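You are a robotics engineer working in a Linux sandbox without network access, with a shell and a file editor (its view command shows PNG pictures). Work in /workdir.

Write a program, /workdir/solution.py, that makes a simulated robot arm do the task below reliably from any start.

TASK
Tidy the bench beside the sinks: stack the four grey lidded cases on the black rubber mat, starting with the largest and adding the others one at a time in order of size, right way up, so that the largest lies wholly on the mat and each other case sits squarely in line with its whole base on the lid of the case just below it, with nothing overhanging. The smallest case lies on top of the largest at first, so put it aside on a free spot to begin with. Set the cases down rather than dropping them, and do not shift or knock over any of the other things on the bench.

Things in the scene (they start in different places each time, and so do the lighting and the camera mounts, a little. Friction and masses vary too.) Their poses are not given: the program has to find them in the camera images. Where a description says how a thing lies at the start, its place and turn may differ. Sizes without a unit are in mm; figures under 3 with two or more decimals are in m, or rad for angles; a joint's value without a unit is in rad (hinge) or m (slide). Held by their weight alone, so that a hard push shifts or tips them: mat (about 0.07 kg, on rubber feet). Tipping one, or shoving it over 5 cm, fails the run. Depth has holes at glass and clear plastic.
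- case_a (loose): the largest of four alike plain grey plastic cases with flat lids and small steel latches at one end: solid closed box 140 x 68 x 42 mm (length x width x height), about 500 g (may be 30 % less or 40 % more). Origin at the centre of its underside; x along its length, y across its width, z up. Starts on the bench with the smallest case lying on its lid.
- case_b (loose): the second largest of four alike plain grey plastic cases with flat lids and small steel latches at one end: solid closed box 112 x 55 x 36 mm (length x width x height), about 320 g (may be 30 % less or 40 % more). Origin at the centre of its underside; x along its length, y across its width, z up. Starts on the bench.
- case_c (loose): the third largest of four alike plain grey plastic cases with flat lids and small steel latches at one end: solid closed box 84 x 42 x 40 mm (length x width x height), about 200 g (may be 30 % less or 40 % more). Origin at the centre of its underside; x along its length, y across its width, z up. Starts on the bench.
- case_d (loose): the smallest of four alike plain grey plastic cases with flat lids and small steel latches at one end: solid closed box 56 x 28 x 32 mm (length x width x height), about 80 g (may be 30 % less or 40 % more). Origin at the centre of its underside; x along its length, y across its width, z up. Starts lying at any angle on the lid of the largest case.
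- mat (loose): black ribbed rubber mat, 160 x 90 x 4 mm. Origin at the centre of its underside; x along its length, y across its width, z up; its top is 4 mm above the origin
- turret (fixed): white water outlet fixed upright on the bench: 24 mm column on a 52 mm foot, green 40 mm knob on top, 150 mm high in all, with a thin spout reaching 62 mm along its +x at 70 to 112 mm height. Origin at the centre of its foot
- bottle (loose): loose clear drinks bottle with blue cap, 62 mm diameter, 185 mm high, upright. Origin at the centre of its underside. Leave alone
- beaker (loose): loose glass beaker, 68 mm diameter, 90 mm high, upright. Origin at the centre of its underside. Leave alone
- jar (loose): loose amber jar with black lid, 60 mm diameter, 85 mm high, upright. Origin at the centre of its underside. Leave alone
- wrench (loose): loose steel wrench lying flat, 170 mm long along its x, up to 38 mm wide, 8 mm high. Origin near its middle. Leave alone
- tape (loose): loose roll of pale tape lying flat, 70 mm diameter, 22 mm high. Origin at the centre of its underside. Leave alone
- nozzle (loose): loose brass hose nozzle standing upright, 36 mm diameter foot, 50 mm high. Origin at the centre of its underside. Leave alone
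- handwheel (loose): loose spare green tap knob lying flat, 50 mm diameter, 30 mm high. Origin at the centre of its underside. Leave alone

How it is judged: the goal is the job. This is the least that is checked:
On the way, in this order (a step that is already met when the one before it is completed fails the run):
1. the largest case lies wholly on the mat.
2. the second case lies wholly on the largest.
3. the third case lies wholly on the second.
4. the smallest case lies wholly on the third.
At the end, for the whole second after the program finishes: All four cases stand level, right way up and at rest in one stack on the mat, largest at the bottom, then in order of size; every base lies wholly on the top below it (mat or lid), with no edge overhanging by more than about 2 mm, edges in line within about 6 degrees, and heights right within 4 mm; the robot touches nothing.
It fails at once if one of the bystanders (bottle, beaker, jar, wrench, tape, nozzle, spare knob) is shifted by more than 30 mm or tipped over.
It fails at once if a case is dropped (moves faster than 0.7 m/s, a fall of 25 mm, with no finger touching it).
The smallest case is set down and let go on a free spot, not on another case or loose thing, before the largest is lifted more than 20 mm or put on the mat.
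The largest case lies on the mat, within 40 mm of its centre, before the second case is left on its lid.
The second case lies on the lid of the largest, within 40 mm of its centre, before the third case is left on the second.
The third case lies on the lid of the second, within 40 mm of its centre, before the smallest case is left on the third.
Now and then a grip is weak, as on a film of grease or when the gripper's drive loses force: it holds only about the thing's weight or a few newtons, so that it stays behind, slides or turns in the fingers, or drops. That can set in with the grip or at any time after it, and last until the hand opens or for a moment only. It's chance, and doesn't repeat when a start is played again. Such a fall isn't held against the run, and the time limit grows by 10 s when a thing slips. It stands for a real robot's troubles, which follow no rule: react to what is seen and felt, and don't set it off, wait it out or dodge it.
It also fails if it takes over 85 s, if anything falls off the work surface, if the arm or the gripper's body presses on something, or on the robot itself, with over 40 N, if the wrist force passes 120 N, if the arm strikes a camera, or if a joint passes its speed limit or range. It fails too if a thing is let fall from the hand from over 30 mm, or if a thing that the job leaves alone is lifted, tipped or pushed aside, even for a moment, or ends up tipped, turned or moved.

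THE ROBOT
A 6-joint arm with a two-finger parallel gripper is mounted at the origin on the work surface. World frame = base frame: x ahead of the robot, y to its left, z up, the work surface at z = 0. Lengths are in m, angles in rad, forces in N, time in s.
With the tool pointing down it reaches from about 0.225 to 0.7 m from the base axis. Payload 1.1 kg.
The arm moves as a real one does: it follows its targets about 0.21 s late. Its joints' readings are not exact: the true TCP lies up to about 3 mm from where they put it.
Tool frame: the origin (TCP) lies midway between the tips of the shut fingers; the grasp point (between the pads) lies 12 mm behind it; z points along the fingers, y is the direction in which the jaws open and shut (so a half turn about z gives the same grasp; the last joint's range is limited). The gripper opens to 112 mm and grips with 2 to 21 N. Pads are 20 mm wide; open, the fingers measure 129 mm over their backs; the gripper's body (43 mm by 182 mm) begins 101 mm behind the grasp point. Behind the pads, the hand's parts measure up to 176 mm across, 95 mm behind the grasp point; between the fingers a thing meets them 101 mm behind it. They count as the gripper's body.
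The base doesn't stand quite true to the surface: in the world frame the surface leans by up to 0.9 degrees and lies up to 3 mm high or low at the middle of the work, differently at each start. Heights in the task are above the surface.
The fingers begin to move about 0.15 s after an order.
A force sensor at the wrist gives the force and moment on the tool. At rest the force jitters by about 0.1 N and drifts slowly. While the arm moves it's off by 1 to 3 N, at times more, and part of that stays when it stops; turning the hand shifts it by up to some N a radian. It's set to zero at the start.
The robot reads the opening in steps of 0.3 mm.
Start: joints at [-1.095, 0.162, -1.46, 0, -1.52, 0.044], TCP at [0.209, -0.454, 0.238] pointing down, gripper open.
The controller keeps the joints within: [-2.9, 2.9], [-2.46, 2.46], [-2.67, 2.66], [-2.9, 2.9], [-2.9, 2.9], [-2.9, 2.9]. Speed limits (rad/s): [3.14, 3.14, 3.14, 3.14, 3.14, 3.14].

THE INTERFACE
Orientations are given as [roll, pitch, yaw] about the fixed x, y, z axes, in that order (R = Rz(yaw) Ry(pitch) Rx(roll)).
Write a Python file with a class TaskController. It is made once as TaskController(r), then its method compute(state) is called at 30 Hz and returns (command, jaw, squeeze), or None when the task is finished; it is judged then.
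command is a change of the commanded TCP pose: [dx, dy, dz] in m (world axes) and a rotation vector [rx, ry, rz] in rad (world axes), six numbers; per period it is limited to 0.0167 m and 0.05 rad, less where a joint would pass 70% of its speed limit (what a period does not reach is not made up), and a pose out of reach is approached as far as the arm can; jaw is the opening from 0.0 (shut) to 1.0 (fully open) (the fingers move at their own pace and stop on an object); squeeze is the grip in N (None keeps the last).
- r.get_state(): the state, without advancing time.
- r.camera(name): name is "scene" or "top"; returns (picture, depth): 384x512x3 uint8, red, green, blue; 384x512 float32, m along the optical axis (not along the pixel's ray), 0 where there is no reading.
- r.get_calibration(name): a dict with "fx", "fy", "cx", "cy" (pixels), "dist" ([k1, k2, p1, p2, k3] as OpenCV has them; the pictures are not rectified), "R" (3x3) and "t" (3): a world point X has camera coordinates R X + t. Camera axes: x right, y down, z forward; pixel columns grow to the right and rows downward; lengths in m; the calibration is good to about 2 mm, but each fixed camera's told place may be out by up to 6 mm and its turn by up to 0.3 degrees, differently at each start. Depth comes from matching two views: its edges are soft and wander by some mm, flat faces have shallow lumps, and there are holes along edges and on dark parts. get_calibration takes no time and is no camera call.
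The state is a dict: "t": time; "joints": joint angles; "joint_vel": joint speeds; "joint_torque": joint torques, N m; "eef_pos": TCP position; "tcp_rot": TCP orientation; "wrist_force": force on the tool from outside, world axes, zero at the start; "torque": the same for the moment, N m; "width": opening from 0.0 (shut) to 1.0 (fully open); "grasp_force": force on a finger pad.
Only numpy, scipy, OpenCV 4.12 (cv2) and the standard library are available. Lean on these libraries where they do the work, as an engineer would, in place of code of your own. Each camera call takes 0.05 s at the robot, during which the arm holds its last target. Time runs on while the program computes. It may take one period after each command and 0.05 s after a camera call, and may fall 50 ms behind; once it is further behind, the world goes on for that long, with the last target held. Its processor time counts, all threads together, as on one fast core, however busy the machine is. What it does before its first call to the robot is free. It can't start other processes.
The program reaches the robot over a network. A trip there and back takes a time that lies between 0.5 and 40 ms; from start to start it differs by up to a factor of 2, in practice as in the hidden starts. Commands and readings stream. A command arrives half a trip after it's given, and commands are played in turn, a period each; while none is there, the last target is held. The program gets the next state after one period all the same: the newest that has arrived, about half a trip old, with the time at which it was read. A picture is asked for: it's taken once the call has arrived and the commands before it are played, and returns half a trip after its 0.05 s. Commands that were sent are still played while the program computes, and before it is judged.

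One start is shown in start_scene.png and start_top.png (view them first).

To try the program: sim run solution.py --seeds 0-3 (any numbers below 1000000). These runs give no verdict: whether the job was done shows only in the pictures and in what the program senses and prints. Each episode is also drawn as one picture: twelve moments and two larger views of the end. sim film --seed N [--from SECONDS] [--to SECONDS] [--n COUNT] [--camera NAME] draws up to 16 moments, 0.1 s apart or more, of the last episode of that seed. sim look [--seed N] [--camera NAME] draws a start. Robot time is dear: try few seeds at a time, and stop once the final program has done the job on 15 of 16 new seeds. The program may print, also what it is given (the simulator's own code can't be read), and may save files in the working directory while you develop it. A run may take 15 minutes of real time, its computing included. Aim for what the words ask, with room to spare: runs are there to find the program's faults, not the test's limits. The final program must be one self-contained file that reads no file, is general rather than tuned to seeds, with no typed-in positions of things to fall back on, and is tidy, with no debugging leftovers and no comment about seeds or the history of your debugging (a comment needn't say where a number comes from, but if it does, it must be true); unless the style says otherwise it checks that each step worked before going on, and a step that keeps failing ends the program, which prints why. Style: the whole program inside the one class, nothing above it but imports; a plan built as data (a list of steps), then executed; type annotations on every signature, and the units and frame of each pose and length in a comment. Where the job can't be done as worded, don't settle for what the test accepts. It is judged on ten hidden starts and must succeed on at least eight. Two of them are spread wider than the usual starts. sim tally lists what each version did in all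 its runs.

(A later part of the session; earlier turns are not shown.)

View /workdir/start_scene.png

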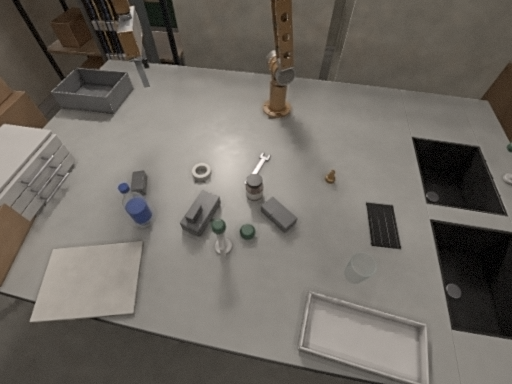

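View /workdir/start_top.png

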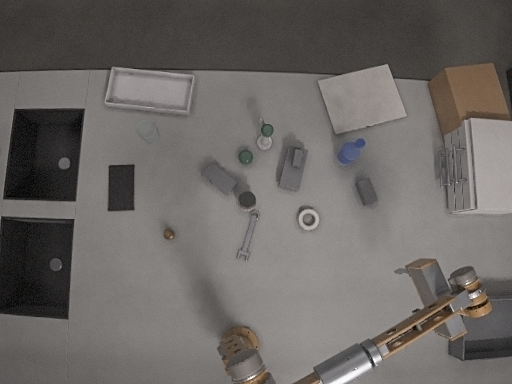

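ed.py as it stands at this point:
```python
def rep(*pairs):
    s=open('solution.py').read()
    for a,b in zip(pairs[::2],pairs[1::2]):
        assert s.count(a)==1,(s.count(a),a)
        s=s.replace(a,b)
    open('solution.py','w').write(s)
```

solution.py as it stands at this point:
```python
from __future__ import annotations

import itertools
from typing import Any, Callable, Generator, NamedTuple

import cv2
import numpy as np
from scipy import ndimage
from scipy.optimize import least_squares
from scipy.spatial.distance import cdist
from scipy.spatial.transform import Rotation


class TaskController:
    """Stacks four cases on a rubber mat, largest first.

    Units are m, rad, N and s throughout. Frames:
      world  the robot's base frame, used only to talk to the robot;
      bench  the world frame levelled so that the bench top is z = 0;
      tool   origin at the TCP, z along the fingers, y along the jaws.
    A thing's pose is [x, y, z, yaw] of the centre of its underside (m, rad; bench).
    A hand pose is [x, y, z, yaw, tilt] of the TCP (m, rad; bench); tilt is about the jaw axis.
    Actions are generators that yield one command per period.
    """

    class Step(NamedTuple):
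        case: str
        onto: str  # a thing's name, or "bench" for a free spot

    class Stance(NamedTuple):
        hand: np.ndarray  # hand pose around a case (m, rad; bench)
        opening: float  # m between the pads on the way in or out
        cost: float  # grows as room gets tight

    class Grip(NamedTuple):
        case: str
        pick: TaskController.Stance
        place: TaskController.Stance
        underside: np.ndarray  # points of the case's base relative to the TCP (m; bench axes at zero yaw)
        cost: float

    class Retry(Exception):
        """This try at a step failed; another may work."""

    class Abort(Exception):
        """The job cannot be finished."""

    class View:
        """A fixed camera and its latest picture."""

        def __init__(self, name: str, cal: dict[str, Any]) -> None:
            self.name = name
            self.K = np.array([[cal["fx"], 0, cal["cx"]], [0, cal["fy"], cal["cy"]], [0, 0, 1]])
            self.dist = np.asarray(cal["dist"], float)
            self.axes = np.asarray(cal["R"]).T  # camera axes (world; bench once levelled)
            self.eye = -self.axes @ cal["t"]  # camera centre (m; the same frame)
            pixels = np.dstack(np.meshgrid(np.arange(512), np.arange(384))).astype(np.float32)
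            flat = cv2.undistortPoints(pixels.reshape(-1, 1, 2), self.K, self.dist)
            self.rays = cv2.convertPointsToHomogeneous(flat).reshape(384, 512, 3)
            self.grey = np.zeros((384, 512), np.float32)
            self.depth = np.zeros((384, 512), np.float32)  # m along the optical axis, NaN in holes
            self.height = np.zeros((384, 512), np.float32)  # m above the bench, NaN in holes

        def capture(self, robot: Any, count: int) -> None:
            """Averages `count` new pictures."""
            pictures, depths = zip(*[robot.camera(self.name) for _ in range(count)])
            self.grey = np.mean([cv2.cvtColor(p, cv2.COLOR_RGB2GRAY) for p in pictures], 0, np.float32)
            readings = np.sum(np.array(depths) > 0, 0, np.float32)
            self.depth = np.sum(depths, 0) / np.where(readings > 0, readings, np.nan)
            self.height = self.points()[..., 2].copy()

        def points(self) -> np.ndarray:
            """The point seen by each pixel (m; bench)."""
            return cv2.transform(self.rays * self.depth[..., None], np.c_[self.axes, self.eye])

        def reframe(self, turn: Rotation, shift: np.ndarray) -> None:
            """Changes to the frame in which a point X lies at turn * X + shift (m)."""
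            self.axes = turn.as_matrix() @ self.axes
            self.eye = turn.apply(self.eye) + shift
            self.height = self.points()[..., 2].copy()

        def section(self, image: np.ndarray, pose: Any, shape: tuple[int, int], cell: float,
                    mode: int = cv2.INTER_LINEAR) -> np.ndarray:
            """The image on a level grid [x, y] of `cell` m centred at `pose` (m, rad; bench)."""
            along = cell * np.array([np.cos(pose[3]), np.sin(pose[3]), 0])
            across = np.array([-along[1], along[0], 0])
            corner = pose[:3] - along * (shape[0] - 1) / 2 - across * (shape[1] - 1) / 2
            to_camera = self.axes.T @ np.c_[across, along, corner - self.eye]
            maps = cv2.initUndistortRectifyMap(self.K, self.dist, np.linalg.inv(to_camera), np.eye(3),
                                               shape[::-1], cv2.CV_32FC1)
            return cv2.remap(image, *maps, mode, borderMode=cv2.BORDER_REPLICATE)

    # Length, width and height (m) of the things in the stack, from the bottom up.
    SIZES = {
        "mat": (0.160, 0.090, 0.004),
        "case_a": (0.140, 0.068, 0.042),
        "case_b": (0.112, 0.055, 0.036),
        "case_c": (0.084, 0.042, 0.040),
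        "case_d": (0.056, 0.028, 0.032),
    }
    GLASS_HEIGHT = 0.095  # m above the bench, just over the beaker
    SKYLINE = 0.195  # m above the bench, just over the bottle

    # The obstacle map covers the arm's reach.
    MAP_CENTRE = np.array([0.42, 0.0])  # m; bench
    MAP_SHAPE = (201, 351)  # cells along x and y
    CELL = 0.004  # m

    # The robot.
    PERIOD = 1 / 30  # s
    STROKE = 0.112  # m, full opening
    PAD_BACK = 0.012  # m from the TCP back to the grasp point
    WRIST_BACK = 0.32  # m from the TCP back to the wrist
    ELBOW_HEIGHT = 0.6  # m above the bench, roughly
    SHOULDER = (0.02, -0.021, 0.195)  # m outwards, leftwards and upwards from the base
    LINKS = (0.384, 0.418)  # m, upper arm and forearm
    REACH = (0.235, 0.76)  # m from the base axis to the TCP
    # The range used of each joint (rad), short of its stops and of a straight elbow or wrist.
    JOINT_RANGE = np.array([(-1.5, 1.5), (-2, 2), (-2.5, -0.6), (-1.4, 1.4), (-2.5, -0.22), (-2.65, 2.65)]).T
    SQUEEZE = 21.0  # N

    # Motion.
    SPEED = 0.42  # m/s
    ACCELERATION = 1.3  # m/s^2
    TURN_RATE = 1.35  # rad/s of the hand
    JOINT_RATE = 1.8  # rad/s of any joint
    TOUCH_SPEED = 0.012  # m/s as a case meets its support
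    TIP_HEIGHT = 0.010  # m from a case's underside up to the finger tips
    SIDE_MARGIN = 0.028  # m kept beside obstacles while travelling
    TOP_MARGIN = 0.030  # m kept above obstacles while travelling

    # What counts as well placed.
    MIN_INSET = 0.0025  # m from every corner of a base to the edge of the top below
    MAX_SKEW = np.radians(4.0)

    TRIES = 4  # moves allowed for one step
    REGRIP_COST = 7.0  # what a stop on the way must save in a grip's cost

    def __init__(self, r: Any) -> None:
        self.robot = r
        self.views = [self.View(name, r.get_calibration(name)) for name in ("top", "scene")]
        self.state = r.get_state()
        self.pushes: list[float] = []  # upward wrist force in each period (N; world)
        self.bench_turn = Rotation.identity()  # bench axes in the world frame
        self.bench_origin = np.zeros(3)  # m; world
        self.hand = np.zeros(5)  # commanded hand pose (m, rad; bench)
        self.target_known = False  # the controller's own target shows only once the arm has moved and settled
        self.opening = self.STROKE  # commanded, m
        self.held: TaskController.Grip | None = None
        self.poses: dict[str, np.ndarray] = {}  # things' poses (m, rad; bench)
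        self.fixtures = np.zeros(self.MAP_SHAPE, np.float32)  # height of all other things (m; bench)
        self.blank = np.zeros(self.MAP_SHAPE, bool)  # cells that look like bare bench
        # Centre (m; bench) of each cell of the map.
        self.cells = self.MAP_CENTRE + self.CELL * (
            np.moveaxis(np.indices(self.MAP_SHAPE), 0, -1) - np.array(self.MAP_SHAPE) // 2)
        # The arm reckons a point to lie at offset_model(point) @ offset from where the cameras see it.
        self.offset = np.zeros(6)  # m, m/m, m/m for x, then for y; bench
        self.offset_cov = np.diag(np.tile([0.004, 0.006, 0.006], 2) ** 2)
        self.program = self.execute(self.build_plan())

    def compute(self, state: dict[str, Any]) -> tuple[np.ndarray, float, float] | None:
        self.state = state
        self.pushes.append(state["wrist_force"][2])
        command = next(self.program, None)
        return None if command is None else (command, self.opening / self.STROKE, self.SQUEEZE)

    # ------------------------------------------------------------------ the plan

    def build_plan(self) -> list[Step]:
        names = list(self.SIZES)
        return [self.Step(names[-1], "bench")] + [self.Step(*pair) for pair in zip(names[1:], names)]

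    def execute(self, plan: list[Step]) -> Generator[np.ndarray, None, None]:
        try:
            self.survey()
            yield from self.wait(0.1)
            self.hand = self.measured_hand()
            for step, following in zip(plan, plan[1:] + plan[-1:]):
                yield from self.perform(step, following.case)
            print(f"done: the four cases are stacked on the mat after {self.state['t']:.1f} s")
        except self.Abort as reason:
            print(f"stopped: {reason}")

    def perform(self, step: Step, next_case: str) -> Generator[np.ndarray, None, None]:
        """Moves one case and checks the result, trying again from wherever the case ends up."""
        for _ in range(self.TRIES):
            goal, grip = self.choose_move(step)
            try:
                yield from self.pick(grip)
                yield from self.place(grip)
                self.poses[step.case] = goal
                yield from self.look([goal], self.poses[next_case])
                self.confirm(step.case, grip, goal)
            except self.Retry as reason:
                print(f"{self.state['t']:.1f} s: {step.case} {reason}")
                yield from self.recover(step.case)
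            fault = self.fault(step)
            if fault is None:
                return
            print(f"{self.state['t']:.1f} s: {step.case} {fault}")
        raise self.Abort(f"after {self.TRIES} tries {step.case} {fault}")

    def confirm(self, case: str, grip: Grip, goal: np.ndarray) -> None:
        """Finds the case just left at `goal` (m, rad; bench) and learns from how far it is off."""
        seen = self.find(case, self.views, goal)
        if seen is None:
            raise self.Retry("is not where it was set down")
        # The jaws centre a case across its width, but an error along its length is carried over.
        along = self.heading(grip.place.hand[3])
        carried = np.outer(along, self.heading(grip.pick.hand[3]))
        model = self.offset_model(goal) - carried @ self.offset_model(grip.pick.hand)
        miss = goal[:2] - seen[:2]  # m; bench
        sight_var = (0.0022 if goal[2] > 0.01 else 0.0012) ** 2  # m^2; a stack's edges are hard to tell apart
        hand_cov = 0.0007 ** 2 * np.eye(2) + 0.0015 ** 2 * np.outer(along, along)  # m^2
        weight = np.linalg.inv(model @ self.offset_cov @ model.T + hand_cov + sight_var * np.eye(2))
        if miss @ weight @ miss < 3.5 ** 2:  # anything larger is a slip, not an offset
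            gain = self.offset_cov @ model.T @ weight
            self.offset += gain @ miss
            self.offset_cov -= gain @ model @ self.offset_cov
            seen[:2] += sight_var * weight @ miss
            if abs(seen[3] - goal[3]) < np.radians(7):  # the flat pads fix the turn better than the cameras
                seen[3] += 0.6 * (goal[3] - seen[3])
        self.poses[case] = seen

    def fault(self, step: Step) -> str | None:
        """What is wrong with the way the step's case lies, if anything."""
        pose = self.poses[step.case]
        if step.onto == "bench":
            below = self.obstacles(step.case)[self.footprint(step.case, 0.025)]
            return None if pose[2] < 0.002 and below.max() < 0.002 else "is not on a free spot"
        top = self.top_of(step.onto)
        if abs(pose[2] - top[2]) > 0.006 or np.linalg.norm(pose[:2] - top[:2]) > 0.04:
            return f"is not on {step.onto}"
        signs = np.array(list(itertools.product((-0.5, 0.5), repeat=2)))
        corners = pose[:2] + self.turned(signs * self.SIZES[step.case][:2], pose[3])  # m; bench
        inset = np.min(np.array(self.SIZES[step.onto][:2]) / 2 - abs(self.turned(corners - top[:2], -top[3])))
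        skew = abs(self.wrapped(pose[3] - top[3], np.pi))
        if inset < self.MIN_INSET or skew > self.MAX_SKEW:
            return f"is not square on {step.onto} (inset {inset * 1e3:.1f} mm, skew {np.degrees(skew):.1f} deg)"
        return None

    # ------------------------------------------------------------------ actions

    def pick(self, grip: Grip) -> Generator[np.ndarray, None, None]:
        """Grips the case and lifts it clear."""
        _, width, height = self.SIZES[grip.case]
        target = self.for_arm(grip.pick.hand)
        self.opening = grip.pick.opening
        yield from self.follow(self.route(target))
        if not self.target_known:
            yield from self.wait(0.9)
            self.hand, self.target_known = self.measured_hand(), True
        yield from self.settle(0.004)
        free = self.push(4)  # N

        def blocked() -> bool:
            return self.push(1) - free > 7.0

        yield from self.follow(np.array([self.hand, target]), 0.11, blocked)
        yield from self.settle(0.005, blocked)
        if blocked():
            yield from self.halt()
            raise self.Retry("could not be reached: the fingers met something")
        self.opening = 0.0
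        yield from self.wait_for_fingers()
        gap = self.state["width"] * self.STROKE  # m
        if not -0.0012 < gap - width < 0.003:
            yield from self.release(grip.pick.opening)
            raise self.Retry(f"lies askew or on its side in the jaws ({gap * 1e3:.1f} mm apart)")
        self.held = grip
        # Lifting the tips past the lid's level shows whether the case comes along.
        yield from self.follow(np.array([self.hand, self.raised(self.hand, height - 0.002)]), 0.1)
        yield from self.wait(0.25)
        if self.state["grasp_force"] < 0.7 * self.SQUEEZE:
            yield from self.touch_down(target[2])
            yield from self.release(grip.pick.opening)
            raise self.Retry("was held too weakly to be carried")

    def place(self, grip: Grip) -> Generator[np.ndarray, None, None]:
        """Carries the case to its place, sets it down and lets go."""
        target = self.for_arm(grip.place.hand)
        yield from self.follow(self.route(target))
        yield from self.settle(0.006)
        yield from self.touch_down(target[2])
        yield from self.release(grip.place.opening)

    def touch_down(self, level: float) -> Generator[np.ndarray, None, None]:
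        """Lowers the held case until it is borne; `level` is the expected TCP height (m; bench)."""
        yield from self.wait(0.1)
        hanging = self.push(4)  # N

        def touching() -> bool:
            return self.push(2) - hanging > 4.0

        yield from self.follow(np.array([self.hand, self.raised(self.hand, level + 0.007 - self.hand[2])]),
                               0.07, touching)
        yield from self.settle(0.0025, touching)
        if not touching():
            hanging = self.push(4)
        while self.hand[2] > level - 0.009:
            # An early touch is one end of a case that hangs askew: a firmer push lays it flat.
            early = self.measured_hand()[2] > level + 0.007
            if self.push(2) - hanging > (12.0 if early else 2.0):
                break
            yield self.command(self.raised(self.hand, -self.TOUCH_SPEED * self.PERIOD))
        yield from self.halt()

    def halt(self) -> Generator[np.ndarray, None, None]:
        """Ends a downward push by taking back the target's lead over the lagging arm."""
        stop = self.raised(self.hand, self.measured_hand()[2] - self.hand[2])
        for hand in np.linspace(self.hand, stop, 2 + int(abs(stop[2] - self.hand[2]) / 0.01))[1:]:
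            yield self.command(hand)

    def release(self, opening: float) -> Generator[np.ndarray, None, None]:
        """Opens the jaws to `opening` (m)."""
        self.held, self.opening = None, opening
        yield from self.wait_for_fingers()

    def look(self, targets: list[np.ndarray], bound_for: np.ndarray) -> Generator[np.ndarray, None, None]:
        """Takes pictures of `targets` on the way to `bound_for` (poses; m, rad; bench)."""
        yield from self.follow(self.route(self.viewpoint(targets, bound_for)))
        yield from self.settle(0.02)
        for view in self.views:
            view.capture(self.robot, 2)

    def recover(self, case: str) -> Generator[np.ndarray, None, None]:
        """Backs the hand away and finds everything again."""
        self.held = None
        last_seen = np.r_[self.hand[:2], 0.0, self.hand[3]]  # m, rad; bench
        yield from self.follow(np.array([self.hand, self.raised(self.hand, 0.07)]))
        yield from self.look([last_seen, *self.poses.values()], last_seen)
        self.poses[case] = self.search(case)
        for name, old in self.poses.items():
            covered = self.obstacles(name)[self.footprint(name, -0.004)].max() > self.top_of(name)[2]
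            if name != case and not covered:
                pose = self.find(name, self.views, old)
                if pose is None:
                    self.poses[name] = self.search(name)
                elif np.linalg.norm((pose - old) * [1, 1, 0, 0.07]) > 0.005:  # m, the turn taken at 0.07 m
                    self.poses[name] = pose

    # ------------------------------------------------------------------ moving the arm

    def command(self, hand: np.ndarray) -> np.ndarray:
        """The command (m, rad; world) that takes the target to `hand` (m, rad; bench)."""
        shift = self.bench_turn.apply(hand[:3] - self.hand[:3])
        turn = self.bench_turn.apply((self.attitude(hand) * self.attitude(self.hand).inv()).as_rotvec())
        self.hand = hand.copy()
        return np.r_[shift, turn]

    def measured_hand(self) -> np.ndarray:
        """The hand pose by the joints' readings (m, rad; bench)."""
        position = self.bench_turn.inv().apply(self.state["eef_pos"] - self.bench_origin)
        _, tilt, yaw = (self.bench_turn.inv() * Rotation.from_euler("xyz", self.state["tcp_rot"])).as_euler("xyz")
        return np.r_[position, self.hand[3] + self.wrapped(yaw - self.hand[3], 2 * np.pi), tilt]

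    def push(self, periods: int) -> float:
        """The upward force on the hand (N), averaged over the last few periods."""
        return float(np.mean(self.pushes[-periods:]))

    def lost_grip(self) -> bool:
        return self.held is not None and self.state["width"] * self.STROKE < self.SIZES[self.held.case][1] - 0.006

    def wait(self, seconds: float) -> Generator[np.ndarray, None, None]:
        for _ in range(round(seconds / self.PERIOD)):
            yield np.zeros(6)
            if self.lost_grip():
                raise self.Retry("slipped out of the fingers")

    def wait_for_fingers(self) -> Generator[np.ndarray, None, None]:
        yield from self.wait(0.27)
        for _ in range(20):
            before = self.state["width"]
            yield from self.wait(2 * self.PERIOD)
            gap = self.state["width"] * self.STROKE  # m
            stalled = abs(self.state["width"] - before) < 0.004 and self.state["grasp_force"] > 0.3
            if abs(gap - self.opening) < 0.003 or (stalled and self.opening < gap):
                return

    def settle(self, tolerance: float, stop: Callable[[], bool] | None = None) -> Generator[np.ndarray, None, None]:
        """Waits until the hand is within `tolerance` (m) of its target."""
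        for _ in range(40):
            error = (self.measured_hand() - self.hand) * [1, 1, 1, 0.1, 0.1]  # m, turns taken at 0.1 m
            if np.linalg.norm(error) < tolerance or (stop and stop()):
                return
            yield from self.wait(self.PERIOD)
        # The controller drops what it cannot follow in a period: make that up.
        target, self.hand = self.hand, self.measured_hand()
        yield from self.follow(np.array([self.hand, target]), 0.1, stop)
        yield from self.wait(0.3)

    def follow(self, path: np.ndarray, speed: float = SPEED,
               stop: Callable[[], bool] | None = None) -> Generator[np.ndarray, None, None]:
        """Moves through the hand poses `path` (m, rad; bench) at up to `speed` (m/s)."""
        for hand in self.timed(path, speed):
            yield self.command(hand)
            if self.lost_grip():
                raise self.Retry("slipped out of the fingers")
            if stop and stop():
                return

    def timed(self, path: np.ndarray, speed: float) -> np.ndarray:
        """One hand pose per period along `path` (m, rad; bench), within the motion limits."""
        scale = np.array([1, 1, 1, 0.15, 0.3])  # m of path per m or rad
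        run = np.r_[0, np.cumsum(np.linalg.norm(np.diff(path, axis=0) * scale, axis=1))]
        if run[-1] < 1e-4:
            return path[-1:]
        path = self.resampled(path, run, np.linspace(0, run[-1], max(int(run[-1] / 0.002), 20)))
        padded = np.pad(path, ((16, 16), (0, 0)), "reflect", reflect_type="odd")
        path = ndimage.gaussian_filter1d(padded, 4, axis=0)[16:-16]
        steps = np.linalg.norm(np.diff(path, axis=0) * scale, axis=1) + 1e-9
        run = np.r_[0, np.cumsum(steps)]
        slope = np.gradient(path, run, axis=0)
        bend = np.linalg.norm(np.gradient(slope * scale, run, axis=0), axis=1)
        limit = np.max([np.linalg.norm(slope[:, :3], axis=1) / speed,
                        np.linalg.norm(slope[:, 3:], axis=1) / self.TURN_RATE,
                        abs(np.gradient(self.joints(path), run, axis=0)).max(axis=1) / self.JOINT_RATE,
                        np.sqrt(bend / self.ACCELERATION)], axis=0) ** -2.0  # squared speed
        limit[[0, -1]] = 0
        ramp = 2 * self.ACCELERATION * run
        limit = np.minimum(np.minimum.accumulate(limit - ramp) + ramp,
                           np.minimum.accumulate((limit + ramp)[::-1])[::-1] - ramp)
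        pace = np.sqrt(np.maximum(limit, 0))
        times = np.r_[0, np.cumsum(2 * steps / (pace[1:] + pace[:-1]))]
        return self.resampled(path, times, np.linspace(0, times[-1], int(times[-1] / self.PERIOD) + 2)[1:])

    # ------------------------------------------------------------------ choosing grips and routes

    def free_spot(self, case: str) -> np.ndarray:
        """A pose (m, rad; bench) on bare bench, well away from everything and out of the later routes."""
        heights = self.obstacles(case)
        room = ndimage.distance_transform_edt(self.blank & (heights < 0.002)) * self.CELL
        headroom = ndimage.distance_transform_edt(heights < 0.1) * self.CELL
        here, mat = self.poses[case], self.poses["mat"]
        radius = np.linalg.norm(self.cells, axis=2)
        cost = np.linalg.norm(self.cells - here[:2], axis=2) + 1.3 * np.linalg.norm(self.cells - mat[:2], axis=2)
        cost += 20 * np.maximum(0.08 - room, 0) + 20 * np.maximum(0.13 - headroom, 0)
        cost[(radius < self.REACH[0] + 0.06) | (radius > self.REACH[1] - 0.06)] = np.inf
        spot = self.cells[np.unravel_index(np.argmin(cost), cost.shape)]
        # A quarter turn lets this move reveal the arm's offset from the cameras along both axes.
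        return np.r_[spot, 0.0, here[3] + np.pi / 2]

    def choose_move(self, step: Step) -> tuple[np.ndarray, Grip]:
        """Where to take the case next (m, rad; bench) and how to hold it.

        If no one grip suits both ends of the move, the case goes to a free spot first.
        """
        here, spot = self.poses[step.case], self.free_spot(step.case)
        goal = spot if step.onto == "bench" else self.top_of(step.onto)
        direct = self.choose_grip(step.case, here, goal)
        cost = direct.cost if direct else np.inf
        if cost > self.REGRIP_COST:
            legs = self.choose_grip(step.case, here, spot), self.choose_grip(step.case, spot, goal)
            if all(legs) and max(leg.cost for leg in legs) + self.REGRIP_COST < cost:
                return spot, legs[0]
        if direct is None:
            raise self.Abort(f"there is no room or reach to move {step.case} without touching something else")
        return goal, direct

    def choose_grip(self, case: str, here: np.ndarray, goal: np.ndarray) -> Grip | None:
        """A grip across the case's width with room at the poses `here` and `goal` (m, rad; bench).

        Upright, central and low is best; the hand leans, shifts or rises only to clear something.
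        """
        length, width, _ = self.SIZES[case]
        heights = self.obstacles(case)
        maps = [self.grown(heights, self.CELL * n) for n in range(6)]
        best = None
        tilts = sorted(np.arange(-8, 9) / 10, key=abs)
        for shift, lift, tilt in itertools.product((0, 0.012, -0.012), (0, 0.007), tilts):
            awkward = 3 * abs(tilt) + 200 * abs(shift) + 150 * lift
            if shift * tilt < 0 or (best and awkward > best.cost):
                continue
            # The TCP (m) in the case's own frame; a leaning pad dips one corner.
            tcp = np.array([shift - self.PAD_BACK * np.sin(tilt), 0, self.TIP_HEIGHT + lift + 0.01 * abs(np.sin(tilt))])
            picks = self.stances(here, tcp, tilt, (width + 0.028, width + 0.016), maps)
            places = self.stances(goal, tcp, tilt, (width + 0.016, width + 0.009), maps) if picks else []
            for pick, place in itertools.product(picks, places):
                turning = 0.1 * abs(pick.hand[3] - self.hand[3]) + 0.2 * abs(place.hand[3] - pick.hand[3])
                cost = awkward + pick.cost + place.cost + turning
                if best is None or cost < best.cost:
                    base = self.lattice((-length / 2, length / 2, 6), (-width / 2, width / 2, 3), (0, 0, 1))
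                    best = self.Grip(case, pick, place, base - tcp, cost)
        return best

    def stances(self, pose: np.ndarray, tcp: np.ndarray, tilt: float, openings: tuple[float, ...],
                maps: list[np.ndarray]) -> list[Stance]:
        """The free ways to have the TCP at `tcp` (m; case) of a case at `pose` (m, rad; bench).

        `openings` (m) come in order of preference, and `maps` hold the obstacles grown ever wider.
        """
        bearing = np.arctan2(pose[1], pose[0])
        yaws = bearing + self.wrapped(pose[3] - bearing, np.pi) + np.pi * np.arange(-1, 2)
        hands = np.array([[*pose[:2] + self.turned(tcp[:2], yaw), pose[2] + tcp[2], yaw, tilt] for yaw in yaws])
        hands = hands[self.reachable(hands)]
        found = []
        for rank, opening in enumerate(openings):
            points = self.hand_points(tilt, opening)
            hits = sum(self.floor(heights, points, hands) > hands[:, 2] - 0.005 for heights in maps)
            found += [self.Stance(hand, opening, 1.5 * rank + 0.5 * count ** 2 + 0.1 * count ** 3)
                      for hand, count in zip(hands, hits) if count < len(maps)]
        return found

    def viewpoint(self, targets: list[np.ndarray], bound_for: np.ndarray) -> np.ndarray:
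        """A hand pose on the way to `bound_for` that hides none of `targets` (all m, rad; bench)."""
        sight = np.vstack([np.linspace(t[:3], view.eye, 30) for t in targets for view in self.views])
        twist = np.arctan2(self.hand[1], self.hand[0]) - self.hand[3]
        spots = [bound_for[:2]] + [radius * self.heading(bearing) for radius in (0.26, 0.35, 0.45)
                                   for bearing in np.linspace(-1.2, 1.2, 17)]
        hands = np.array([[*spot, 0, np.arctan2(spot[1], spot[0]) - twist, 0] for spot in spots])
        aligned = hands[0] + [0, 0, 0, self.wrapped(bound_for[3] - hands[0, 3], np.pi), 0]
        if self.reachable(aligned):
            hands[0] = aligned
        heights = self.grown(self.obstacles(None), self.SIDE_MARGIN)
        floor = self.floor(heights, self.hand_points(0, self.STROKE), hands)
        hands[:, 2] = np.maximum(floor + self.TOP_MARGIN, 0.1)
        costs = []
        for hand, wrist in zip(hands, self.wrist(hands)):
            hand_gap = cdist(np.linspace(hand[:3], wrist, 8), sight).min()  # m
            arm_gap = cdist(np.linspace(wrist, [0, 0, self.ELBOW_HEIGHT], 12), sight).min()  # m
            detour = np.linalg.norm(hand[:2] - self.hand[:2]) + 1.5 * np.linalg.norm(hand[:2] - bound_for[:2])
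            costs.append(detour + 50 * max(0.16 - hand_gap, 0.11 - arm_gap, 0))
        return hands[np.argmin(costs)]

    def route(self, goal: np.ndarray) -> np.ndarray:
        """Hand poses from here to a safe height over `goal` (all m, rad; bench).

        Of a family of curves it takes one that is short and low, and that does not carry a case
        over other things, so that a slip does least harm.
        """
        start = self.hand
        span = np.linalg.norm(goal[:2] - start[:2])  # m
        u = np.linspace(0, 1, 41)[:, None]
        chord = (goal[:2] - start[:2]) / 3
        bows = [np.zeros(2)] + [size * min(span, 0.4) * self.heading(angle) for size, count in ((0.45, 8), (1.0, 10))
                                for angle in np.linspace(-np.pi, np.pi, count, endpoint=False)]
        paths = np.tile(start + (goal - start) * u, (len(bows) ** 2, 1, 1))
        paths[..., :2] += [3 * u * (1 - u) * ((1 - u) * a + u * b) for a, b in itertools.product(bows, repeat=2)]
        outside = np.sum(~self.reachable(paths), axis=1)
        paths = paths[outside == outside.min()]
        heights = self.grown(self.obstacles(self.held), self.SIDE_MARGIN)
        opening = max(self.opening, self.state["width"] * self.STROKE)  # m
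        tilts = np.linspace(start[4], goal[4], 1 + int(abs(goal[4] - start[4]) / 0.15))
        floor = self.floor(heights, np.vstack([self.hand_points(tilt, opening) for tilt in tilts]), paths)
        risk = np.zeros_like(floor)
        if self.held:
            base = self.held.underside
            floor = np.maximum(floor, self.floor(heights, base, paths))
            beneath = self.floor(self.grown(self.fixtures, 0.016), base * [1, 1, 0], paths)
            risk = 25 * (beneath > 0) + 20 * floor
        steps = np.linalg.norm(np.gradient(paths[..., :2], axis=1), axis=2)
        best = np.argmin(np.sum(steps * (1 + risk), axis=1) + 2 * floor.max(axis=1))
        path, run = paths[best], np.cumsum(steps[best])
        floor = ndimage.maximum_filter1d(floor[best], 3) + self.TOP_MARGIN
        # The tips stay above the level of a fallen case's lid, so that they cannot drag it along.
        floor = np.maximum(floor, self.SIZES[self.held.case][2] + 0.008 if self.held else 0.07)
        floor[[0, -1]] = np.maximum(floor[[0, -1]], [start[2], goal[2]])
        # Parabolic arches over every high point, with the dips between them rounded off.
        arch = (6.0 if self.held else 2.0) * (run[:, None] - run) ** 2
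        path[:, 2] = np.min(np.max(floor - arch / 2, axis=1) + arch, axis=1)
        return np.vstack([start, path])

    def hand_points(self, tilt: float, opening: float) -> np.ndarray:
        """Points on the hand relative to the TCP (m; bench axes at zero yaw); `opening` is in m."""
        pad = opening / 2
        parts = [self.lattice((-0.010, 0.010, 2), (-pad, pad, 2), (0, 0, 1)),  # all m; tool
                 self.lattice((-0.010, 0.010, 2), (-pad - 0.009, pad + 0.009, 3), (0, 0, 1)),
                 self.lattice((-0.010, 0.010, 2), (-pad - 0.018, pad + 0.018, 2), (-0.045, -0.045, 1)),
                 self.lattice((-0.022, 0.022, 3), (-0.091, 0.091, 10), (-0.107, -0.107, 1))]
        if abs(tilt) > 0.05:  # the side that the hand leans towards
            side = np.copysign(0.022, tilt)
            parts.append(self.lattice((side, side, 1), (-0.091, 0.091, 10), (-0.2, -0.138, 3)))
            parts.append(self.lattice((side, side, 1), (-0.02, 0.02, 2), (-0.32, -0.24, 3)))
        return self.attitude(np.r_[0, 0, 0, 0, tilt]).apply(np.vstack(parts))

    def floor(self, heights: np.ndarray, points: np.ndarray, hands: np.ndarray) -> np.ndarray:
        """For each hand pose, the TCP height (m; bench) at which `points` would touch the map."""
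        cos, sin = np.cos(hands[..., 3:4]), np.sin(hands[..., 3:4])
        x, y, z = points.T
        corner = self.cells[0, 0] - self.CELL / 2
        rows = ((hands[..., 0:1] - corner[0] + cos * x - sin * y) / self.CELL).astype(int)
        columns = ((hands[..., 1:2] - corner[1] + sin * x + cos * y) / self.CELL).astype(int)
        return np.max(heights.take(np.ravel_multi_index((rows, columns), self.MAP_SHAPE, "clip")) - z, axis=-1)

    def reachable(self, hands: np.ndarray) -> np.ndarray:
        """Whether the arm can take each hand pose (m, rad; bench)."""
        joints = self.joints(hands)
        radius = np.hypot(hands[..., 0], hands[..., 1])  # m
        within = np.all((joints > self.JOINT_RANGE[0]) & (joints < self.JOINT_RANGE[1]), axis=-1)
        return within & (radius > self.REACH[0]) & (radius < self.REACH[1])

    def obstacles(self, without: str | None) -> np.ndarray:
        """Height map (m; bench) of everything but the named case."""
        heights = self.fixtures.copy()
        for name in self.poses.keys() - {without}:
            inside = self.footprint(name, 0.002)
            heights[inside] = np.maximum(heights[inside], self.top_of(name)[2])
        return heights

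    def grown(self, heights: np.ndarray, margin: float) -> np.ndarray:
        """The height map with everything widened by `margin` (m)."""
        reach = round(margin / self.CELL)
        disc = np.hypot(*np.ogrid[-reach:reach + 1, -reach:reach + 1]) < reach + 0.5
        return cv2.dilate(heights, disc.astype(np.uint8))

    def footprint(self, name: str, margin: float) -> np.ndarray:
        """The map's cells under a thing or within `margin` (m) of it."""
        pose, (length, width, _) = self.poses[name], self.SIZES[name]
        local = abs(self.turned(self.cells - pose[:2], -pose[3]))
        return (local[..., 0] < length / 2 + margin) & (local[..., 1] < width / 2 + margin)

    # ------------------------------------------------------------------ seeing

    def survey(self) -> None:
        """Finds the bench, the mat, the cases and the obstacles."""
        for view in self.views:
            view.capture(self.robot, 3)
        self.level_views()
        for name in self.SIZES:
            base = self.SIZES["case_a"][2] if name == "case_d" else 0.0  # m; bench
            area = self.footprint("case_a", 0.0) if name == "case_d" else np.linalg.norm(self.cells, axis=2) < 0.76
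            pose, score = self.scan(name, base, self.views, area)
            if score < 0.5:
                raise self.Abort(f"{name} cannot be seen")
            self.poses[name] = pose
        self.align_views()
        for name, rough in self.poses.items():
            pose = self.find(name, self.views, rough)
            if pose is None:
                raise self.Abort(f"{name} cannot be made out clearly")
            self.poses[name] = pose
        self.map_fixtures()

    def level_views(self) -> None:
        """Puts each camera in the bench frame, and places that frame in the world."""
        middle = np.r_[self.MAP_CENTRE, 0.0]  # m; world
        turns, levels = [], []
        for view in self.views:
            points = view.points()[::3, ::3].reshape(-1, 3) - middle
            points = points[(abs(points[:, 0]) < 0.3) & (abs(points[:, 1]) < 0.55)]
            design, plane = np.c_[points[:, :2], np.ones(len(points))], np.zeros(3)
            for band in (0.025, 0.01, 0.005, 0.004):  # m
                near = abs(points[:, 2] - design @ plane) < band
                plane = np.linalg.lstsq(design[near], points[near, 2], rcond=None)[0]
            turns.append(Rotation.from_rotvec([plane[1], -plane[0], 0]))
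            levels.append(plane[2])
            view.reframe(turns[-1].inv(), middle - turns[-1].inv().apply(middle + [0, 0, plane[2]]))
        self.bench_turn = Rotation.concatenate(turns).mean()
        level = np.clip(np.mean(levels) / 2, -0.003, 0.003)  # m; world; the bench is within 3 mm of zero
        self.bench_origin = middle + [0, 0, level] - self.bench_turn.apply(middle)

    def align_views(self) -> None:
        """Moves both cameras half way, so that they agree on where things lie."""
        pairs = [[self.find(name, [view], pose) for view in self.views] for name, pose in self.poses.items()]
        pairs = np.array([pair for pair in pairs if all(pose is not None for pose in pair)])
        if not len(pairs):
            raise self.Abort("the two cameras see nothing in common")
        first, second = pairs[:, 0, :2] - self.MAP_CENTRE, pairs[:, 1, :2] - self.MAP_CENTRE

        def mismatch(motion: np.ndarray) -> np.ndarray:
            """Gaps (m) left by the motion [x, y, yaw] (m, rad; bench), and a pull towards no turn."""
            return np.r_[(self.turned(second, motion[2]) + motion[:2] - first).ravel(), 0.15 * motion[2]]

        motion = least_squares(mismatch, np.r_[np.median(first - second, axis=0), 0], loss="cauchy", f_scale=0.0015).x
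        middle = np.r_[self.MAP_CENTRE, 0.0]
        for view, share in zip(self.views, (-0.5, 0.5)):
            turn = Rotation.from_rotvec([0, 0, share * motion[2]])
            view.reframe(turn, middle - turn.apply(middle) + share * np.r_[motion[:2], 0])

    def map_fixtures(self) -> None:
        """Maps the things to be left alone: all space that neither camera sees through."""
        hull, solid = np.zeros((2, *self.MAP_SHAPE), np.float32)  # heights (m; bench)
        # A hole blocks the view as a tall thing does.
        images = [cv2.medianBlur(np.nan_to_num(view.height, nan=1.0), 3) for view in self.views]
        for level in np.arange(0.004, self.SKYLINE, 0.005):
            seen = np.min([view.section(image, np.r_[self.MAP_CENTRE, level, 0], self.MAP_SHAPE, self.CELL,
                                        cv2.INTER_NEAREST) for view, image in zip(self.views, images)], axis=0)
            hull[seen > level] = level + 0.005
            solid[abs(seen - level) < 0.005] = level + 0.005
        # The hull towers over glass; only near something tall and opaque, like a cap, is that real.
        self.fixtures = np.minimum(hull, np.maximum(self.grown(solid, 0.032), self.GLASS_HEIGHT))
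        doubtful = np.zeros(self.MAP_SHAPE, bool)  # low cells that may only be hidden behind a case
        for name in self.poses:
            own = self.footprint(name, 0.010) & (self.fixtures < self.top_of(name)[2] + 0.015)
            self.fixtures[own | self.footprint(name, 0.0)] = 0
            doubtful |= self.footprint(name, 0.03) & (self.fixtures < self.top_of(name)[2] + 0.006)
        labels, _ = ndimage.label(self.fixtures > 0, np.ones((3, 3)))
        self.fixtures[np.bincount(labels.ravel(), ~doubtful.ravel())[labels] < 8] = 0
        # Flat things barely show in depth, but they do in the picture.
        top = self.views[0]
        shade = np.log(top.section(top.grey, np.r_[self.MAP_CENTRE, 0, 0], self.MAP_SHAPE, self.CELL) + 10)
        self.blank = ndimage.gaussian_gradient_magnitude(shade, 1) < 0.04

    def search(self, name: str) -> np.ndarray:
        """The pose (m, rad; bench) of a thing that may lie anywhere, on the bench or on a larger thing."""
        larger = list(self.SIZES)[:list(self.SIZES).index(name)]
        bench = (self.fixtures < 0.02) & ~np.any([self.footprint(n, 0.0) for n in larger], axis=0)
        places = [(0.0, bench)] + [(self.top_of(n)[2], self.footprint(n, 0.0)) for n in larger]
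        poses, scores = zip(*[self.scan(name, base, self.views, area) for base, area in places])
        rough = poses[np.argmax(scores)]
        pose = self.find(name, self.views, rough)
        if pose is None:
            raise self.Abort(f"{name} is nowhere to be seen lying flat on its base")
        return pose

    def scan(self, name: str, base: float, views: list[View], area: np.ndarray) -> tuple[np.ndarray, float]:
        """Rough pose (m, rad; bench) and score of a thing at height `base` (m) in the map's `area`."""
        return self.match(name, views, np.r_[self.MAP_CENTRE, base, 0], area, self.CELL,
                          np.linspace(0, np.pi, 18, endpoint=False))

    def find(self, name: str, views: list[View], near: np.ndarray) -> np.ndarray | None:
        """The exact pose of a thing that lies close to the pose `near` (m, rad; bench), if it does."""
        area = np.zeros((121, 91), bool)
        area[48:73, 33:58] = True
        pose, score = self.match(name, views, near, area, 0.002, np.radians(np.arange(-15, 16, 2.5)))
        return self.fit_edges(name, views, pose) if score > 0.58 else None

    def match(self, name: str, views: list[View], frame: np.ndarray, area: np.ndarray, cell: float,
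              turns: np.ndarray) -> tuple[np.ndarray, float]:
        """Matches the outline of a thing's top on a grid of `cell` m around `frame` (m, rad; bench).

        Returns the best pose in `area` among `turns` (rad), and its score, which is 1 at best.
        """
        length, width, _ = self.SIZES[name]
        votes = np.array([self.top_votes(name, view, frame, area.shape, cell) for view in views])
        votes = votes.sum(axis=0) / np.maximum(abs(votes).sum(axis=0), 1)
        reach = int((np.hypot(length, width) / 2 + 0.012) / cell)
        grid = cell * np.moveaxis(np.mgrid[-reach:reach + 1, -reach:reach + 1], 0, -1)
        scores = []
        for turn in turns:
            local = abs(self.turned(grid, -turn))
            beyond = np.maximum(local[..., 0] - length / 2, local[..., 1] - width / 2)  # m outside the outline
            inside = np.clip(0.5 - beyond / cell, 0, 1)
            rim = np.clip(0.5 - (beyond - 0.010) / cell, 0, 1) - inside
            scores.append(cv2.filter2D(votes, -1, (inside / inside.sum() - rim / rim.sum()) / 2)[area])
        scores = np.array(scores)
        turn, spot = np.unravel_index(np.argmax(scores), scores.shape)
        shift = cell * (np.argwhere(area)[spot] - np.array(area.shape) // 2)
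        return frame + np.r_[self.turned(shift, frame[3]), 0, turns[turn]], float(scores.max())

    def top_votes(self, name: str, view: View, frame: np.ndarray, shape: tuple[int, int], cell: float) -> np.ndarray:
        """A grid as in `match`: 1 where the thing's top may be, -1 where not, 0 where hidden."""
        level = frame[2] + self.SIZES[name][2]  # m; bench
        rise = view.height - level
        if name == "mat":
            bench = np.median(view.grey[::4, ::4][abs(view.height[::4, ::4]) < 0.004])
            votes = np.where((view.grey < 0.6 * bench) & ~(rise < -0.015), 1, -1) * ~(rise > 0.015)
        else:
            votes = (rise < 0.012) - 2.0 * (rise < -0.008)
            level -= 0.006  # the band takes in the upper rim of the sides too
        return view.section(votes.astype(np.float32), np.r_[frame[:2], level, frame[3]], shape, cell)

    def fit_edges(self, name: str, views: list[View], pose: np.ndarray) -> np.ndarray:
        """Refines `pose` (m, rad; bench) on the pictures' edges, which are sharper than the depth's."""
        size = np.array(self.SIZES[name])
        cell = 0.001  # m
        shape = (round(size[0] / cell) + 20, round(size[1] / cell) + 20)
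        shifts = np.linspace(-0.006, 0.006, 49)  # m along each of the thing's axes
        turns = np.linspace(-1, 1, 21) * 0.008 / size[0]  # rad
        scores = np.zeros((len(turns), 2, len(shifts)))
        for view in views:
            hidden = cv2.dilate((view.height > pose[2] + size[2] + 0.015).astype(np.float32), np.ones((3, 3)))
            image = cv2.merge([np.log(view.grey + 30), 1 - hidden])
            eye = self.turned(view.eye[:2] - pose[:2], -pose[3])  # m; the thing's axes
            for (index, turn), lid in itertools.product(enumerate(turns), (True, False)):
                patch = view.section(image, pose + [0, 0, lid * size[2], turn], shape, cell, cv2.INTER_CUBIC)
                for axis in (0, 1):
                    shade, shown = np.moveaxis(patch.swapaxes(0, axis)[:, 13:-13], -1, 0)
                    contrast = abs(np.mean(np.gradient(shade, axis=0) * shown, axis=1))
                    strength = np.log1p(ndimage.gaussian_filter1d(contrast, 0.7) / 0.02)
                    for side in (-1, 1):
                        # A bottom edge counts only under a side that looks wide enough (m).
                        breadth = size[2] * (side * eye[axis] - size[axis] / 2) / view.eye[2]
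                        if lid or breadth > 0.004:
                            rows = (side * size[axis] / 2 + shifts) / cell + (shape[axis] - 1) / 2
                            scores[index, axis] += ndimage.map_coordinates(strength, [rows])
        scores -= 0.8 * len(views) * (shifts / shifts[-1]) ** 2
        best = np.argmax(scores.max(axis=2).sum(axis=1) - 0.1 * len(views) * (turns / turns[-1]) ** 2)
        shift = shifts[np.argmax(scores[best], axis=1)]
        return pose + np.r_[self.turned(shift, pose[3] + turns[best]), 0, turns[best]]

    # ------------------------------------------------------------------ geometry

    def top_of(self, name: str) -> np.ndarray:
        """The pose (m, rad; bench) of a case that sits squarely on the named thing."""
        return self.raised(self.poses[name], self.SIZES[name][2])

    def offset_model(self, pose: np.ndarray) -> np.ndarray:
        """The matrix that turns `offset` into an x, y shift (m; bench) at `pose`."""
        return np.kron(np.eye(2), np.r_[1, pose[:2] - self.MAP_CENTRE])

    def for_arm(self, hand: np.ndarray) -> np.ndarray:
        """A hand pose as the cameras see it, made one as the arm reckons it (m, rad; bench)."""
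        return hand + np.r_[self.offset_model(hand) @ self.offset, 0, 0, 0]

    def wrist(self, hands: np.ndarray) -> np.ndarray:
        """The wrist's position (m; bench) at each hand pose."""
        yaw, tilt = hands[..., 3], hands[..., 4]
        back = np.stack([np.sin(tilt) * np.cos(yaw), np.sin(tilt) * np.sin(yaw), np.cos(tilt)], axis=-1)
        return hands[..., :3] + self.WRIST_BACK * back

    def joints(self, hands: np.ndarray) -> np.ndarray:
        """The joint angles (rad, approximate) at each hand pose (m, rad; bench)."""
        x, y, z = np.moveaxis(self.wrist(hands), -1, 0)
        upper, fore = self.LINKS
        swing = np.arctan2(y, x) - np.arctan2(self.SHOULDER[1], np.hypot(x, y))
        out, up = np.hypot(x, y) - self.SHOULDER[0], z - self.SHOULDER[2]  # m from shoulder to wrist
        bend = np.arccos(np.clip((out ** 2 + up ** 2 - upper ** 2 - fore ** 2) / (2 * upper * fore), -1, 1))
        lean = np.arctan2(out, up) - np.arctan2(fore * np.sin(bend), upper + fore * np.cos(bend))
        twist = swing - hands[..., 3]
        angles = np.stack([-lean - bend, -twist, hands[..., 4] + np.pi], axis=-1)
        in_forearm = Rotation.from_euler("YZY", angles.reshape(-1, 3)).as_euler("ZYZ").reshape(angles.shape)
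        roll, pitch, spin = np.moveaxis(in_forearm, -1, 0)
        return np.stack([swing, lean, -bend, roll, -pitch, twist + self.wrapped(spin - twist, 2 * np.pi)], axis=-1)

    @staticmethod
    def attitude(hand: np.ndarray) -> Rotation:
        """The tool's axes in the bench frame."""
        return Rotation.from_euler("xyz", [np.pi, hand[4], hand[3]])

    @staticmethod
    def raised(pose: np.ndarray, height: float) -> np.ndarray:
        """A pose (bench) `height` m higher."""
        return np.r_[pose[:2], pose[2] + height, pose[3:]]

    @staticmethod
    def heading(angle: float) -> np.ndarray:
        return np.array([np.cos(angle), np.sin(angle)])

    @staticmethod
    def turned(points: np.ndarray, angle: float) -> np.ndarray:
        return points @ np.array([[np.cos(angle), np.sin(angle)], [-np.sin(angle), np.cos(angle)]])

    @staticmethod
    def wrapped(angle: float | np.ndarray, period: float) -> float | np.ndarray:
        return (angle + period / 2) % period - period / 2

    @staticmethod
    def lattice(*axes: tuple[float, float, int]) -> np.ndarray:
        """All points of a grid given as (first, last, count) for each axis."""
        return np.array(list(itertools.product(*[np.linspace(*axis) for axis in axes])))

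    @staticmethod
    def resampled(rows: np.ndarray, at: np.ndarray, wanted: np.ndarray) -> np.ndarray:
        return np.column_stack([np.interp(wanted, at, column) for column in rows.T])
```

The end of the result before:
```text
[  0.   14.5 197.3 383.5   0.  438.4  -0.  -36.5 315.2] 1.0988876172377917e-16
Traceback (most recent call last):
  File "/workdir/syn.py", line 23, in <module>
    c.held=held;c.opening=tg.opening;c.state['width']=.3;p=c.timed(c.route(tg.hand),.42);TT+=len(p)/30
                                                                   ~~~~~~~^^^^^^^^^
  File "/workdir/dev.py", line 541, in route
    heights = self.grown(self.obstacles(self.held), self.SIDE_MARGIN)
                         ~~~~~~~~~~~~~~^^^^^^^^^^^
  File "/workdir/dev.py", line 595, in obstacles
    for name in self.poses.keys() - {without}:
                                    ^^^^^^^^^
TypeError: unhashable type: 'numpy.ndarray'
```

```bash
cd /workdir; python3 - <<'E'
from ed import rep
rep('self.obstacles(self.held)','self.obstacles(self.held.case if self.held else None)',
'SHOULDER = (0.02, -0.021, 0.195)  # m outwards, leftwards and upwards from the base','SHOULDER_HEIGHT = 0.197  # m above the bench\n    WRIST_ASIDE = 0.022  # m to the right of the plane in which the arm swings',
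'(0.384, 0.418)','(0.384, 0.438)','WRIST_BACK = 0.32 ','WRIST_BACK = 0.315 ',
'- np.arctan2(self.SHOULDER[1], np','+ np.arctan2(self.WRIST_ASIDE, np','np.hypot(x, y) - self.SHOULDER[0], z - self.SHOULDER[2]','np.hypot(x, y), z - self.SHOULDER_HEIGHT',
'''            parts.append(self.lattice((side, side, 1), (-0.02, 0.02, 2), (-0.32, -0.24, 3)))
''','''            parts.append(self.lattice((side, side, 1), (-0.02, 0.02, 2), (-0.28, -0.24, 2)))
            parts.append(self.lattice((side, 3.6 * side, 2), (-0.07, 0.07, 5), (-0.3, -0.3, 1)))  # wrist motor
''')
E
cat solution.py wrap.txt > dev.py; OMP_NUM_THREADS=1 python3 syn.py | grep -v data/ | tail -70
```

```text
  out [  18.   19. -180.   -0. -187.   -7.] [  27.  107.  -46.   16. -110.   55.] 482
  out [  18.   41. -145.   -2. -187.   -5.] [  25.  109.  -47.   15. -158.   55.] 479
  out [  50.   79. -120.  -36. -224.  -46.] [  59.  111.  -59.   27. -180.   36.] 490
  out [ -78.   69. -113.   -0. -168.  -70.] [  32.   90.  -60.    0. -124.  138.] 671
  out [ -81.   47. -138.   -0. -169.  -34.] [  40.   98.  -48.    0. -123.  231.] 597
  out [ -26.   52. -142.   -0. -170.  -43.] [  58.   98.  -46.    0. -117.   37.] 602
  out [  -6.   56. -136.    1. -199.    3.] [  41.  100.  -35.    4. -134.   20.] 565
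  out [  -5.   53. -148.   -0. -168.    6.] [  61.   95.  -50.    0. -110.   15.] 593
  out [ -56.   44. -157.   -0. -170.  -90.] [  40.   99.  -45.    0. -112.  156.] 559
  out [ -38.   35. -158.  -17. -188.  -99.] [ -22.   91.  -47.    0. -107.  -72.] 564
  out [ -22.   49. -144.  -17. -186.  -97.] [ -15.   93.  -52.    1. -141.    5.] 528
  out [ -22.   63. -114.   -0. -169.  -36.] [  34.   97.  -48.    0. -123.   95.] 657
  out [ -14.   60. -125.   -0. -170.    2.] [  45.   98.  -47.    0. -119.   97.] 650
  out [ -45.   49. -148.   -5. -206.  -48.] [  31.  121.   -0.   -1. -126.  -12.] 555
  out [ -35.   47. -146.   -0. -162.   70.] [  30.   95.  -58.    0. -118.  169.] 590
  out [ -18.   41. -157.  -20. -196.  -72.] [  69.   93.  -49.    0. -108.   -8.] 540
  out [ -43.   55. -144.   -0. -169.   -1.] [  71.   85.  -59.    0. -112.  134.] 605
  out [ -81.   43. -148.   -0. -176. -179.] [  36.   95.  -52.    0. -111. -144.] 572
  out [ -46.   54. -137.   -0. -164.  -81.] [  43.   99.  -52.    0. -114.    4.] 623
  out [ -73.   49. -148.   -0. -161. -160.] [  49.   95.  -58.    0. -110.  -22.] 594
Counter({20: 137, 16: 33, 'unreach path': 20, 12: 19, 8: 2, 4: 1}) [1.5 2.2 4.8 5.9 4.6 5.5] 0.23967503199999385 18.546180555555555 25.533333333333335
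```

```bash
cd /workdir; python3 - <<'E'
from ed import rep
rep('''        best = np.argmin(np.sum(steps * (1 + risk), axis=1) + 2 * floor.max(axis=1))
''','''        paths[..., 2] = ndimage.maximum_filter1d(floor, 15, axis=1) + self.TOP_MARGIN  # reach shrinks with height
        best = np.argmin(np.sum(steps * (1 + risk) + 2 * ~self.reachable(paths), axis=1) + 2 * floor.max(axis=1))
''','hands = hands[self.reachable(hands)]','hands = hands[self.reachable(hands) & self.reachable(hands + [0, 0, 0.07, 0, 0])]')
E
cat solution.py wrap.txt > dev.py; OMP_NUM_THREADS=1 python3 syn.py | grep -v data/ | tail -20
sim run dev.py --seeds 12-13 | tee o.txt
cat dev.py - > inj.py <<'E'

Dev=TaskController
class TaskController(Dev):
    done=()
    def place(s,g):
        first=g.case not in s.done and g.place.hand[2]>.03
        if first: s.done+=(g.case,)
        if first and g.case=='case_b':
            h=g.place.hand+np.r_[.013*s.heading(g.place.hand[3]),0,.13,0]
            yield from Dev.place(s,g._replace(place=g.place._replace(hand=h)))
        elif first and g.case=='case_c':
            for i,c in enumerate(Dev.place(s,g)):
                if i==18:s.opening=.05
                if i==22:s.opening=0.
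                yield c
        else: yield from Dev.place(s,g)
E
sim run inj.py --seeds 9-10 | tee -a o.txt;  python3 by.py $(grep -o 'data/r.*pkl' o.txt)
```

```text
  out [  -7.   43. -136.   -1. -184.   -7.] [  41.   95.  -54.    3. -134.   14.] 530
  out [ -38.   35. -158.  -17. -188.  -99.] [ -22.   91.  -47.    0. -107.  -72.] 564
  out [ -22.   45. -138.  -17. -182.  -97.] [ -14.   93.  -55.    1. -145.    5.] 528
  out [ -18.   38. -157.  -20. -196.  -72.] [  69.   93.  -49.    0. -108.   -8.] 513
Counter({20: 137, 16: 33, 12: 19, 'unreach path': 4, 8: 2, 4: 1}) [1.5 2.2 4.8 5.9 4.6 5.5] 0.24997704599999793 18.538194444444443 25.500000000000004
seed 12: ran (54.31 s, 1.97 s of it while the program computed)
  peaks (forces smoothed over 0.04 s; joint_speed as a share of its limit): {'wrist_N': 6.66, 'joint_speed': 0.53}
  printed:
    data/r88843.pkl
    13.0 d  tilt 0.0 sh 0 clr [20, 20] w+0.1 dz+0.1 F5 miss [ 0.3 -0.5 -2.5] sc 0.85 off [ 0.6 -0.1]
    25.7 a  tilt 0.8 sh 0 clr [20, 20] w+0.1 dz+0.3 F2 miss [ 1.3  1.  -0.2] sc 0.90 off [1.3 0.1]
    34.0 b  tilt 0.1 sh 0 clr [20, 20] w+0.0 dz+0.3 F2 miss [-2.5 -0.2 -0.4] sc 0.90 off [ 1.2 -0.3]
    44.6 c  tilt 0.0 sh 0 clr [20, 20] w+0.3 dz+0.7 F3 miss [ 1.2 -2.7 -0.9] sc 0.89 off [ 1.  -0.5]
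    52.5 d  tilt 0.0 sh 0 clr [20, 20] w+0.1 dz+0.3 F3 miss [1.  1.  0.9] sc 0.85 off [ 1.1 -0.6]
    done: the four cases are stacked on the mat after 52.5 s
seed 13: ran (51.33 s, 1.97 s of it while the program computed)
  peaks (forces smoothed over 0.04 s; joint_speed as a share of its limit): {'wrist_N': 5.37, 'joint_speed': 0.53}
  printed:
    data/r97558.pkl
    11.7 d  tilt 0.0 sh 0 clr [20, 20] w+0.1 dz-0.2 F4 miss [-4.8  1.5 -1.7] sc 0.87 off [-2.7 -2.8]
    20.2 a  tilt 0.0 sh 0 clr [20, 20] w+0.1 dz-0.2 F2 miss [-0.5  3.  -0.5] sc 0.91 off [-1.6 -1.3]
    31.5 b  tilt 0.4 sh 12 clr [12, 20] w+0.0 dz+1.8 F2 miss [-2.2 -0.5  0.8] sc 0.91 off [-2.2 -1.3]
    40.1 c  tilt 0.0 sh 0 clr [20, 20] w-0.0 dz-0.3 F2 miss [0.7 0.3 0.2] sc 0.89 off [-2.2 -1.1]
    49.6 d  tilt 0.0 sh 0 clr [20, 20] w+0.1 dz+0.3 F3 miss [1.  0.5 0.8] sc 0.88 off [-2.1 -1.1]
    done: the four cases are stacked on the mat after 49.6 s
seed 12 drawn, picture: /workdir/pics/film_27_12.png
seed 13 drawn, picture: /workdir/pics/film_27_13.png
2 run
seed 9: ran (72.16 s, 2.27 s of it while the program computed)
  peaks (forces smoothed over 0.04 s; joint_speed as a share of its limit): {'wrist_N': 7.25, 'joint_speed': 0.47}
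  printed:
    data/r99247.pkl
    14.3 d  tilt 0.0 sh 0 clr [20, 20] w+0.1 dz+1.1 F3 miss [-3.2 -1.5 -0.9] sc 0.86 off [-0.6 -2. ]
    24.9 a  tilt 0.0 sh 0 clr [20, 20] w+0.1 dz+1.9 F2 miss [-1.  -0.5  0. ] sc 0.90 off [-0.7 -1.6]
    37.2 b  tilt 0.0 sh 0 clr [20, 20] w+0.0 dz+2.1 F1 miss [13.2  0.4  7.9] sc 0.87 off [-0.7 -1.6]
    37.2 s: case_b is not square on case_a (inset -2.5 mm, skew 7.9 deg)
    45.5 b  tilt 0.0 sh 0 clr [20, 20] w+0.0 dz+0.4 F1 miss [-0.8 -0.8 -0.4] sc 0.87 off [-0.7 -1.5]
    50.6 s: case_c slipped out of the fingers
       refound [ 567.7 -297.2    0.    35. ]
    52.2 s: case_c is not on case_b
    61.6 c  tilt 0.0 sh 12 clr [8, 20] w+0.3 dz+1.2 F2 miss [-1.2 -0.3  0. ] sc 0.88 off [-0.7 -1.6]
    70.4 d  tilt 0.0 sh 0 clr [20, 20] w+0.1 dz+1.0 F3 miss [0.5 0.8 0.9] sc 0.84 off [-0.7 -1.6]
    done: the four cases are stacked on the mat after 70.4 s
       weak 50.3-50.5 0.0N
seed 10: ran (68.48 s, 2.21 s of it while the program computed)
  peaks (forces smoothed over 0.04 s; joint_speed as a share of its limit): {'wrist_N': 4.66, 'joint_speed': 0.56}
  printed:
    data/r246306.pkl
    12.2 d  tilt 0.0 sh 0 clr [20, 20] w+0.1 dz-0.1 F3 miss [ 3.2 -1.5  0.9] sc 0.86 off [-1.3 -1.1]
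    22.4 a  tilt 0.0 sh 0 clr [20, 20] w+0.1 dz+0.1 F3 miss [3.8 0.8 0. ] sc 0.89 off [-0.7 -2.4]
    32.2 b  tilt 0.0 sh 0 clr [20, 20] w+0.0 dz-1.4 F2 miss [16.2  0.   5.8] sc 0.87 off [-0.7 -2.4]
    32.2 s: case_b is not square on case_a (inset -4.7 mm, skew 5.8 deg)
    41.6 b  tilt 0.0 sh 0 clr [20, 20] w+0.3 dz+0.3 F3 miss [ 0.8 -0.5  1.6] sc 0.87 off [-0.7 -2.4]
    45.9 s: case_c slipped out of the fingers
       refound [624.5   8.1   0.  167.7]
    47.5 s: case_c is not on case_b
    57.7 c  tilt 0.0 sh 0 clr [20, 20] w+0.3 dz-0.5 F3 miss [ 1.  -1.   1.6] sc 0.84 off [-0.6 -2.4]
    66.6 d  tilt 0.0 sh 0 clr [20, 20] w+0.1 dz+0.7 F5 miss [-0.  -0.7 -0.9] sc 0.82 off [-0.6 -2.4]
    done: the four cases are stacked on the mat after 66.6 s
       weak 45.6-45.9 0.0N
seed 9 drawn, picture: /workdir/pics/film_29_9.png
seed 10 drawn, picture: /workdir/pics/film_29_10.png
2 run
data/r88843.pkl h89:0.99/0.1 h24:0.96/0.0 h49:1.00/0.0 h34:1.00/0.1 h189:1.00/0.0 h95:0.98/0.1 h154:0.95/0.4
data/r97558.pkl h9:1.00/0.0 h24:0.99/0.1 h49:0.99/0.0 h89:1.00/0.1 h154:0.98/0.1 h95:0.99/0.1 h34:1.00/0.3 h184:1.00/0.1
data/r99247.pkl h9:0.95/1.3 h24:0.99/0.3 h89:0.96/0.4 h154:0.99/0.4 h34:0.99/0.2 h189:0.98/0.3 h95:0.99/0.2
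data/r246306.pkl h49:0.97/0.2 h89:0.98/0.3 h24:0.98/0.1 h189:0.99/0.1 h34:0.90/2.6 h95:0.99/0.1 h154:1.00/0.0
```

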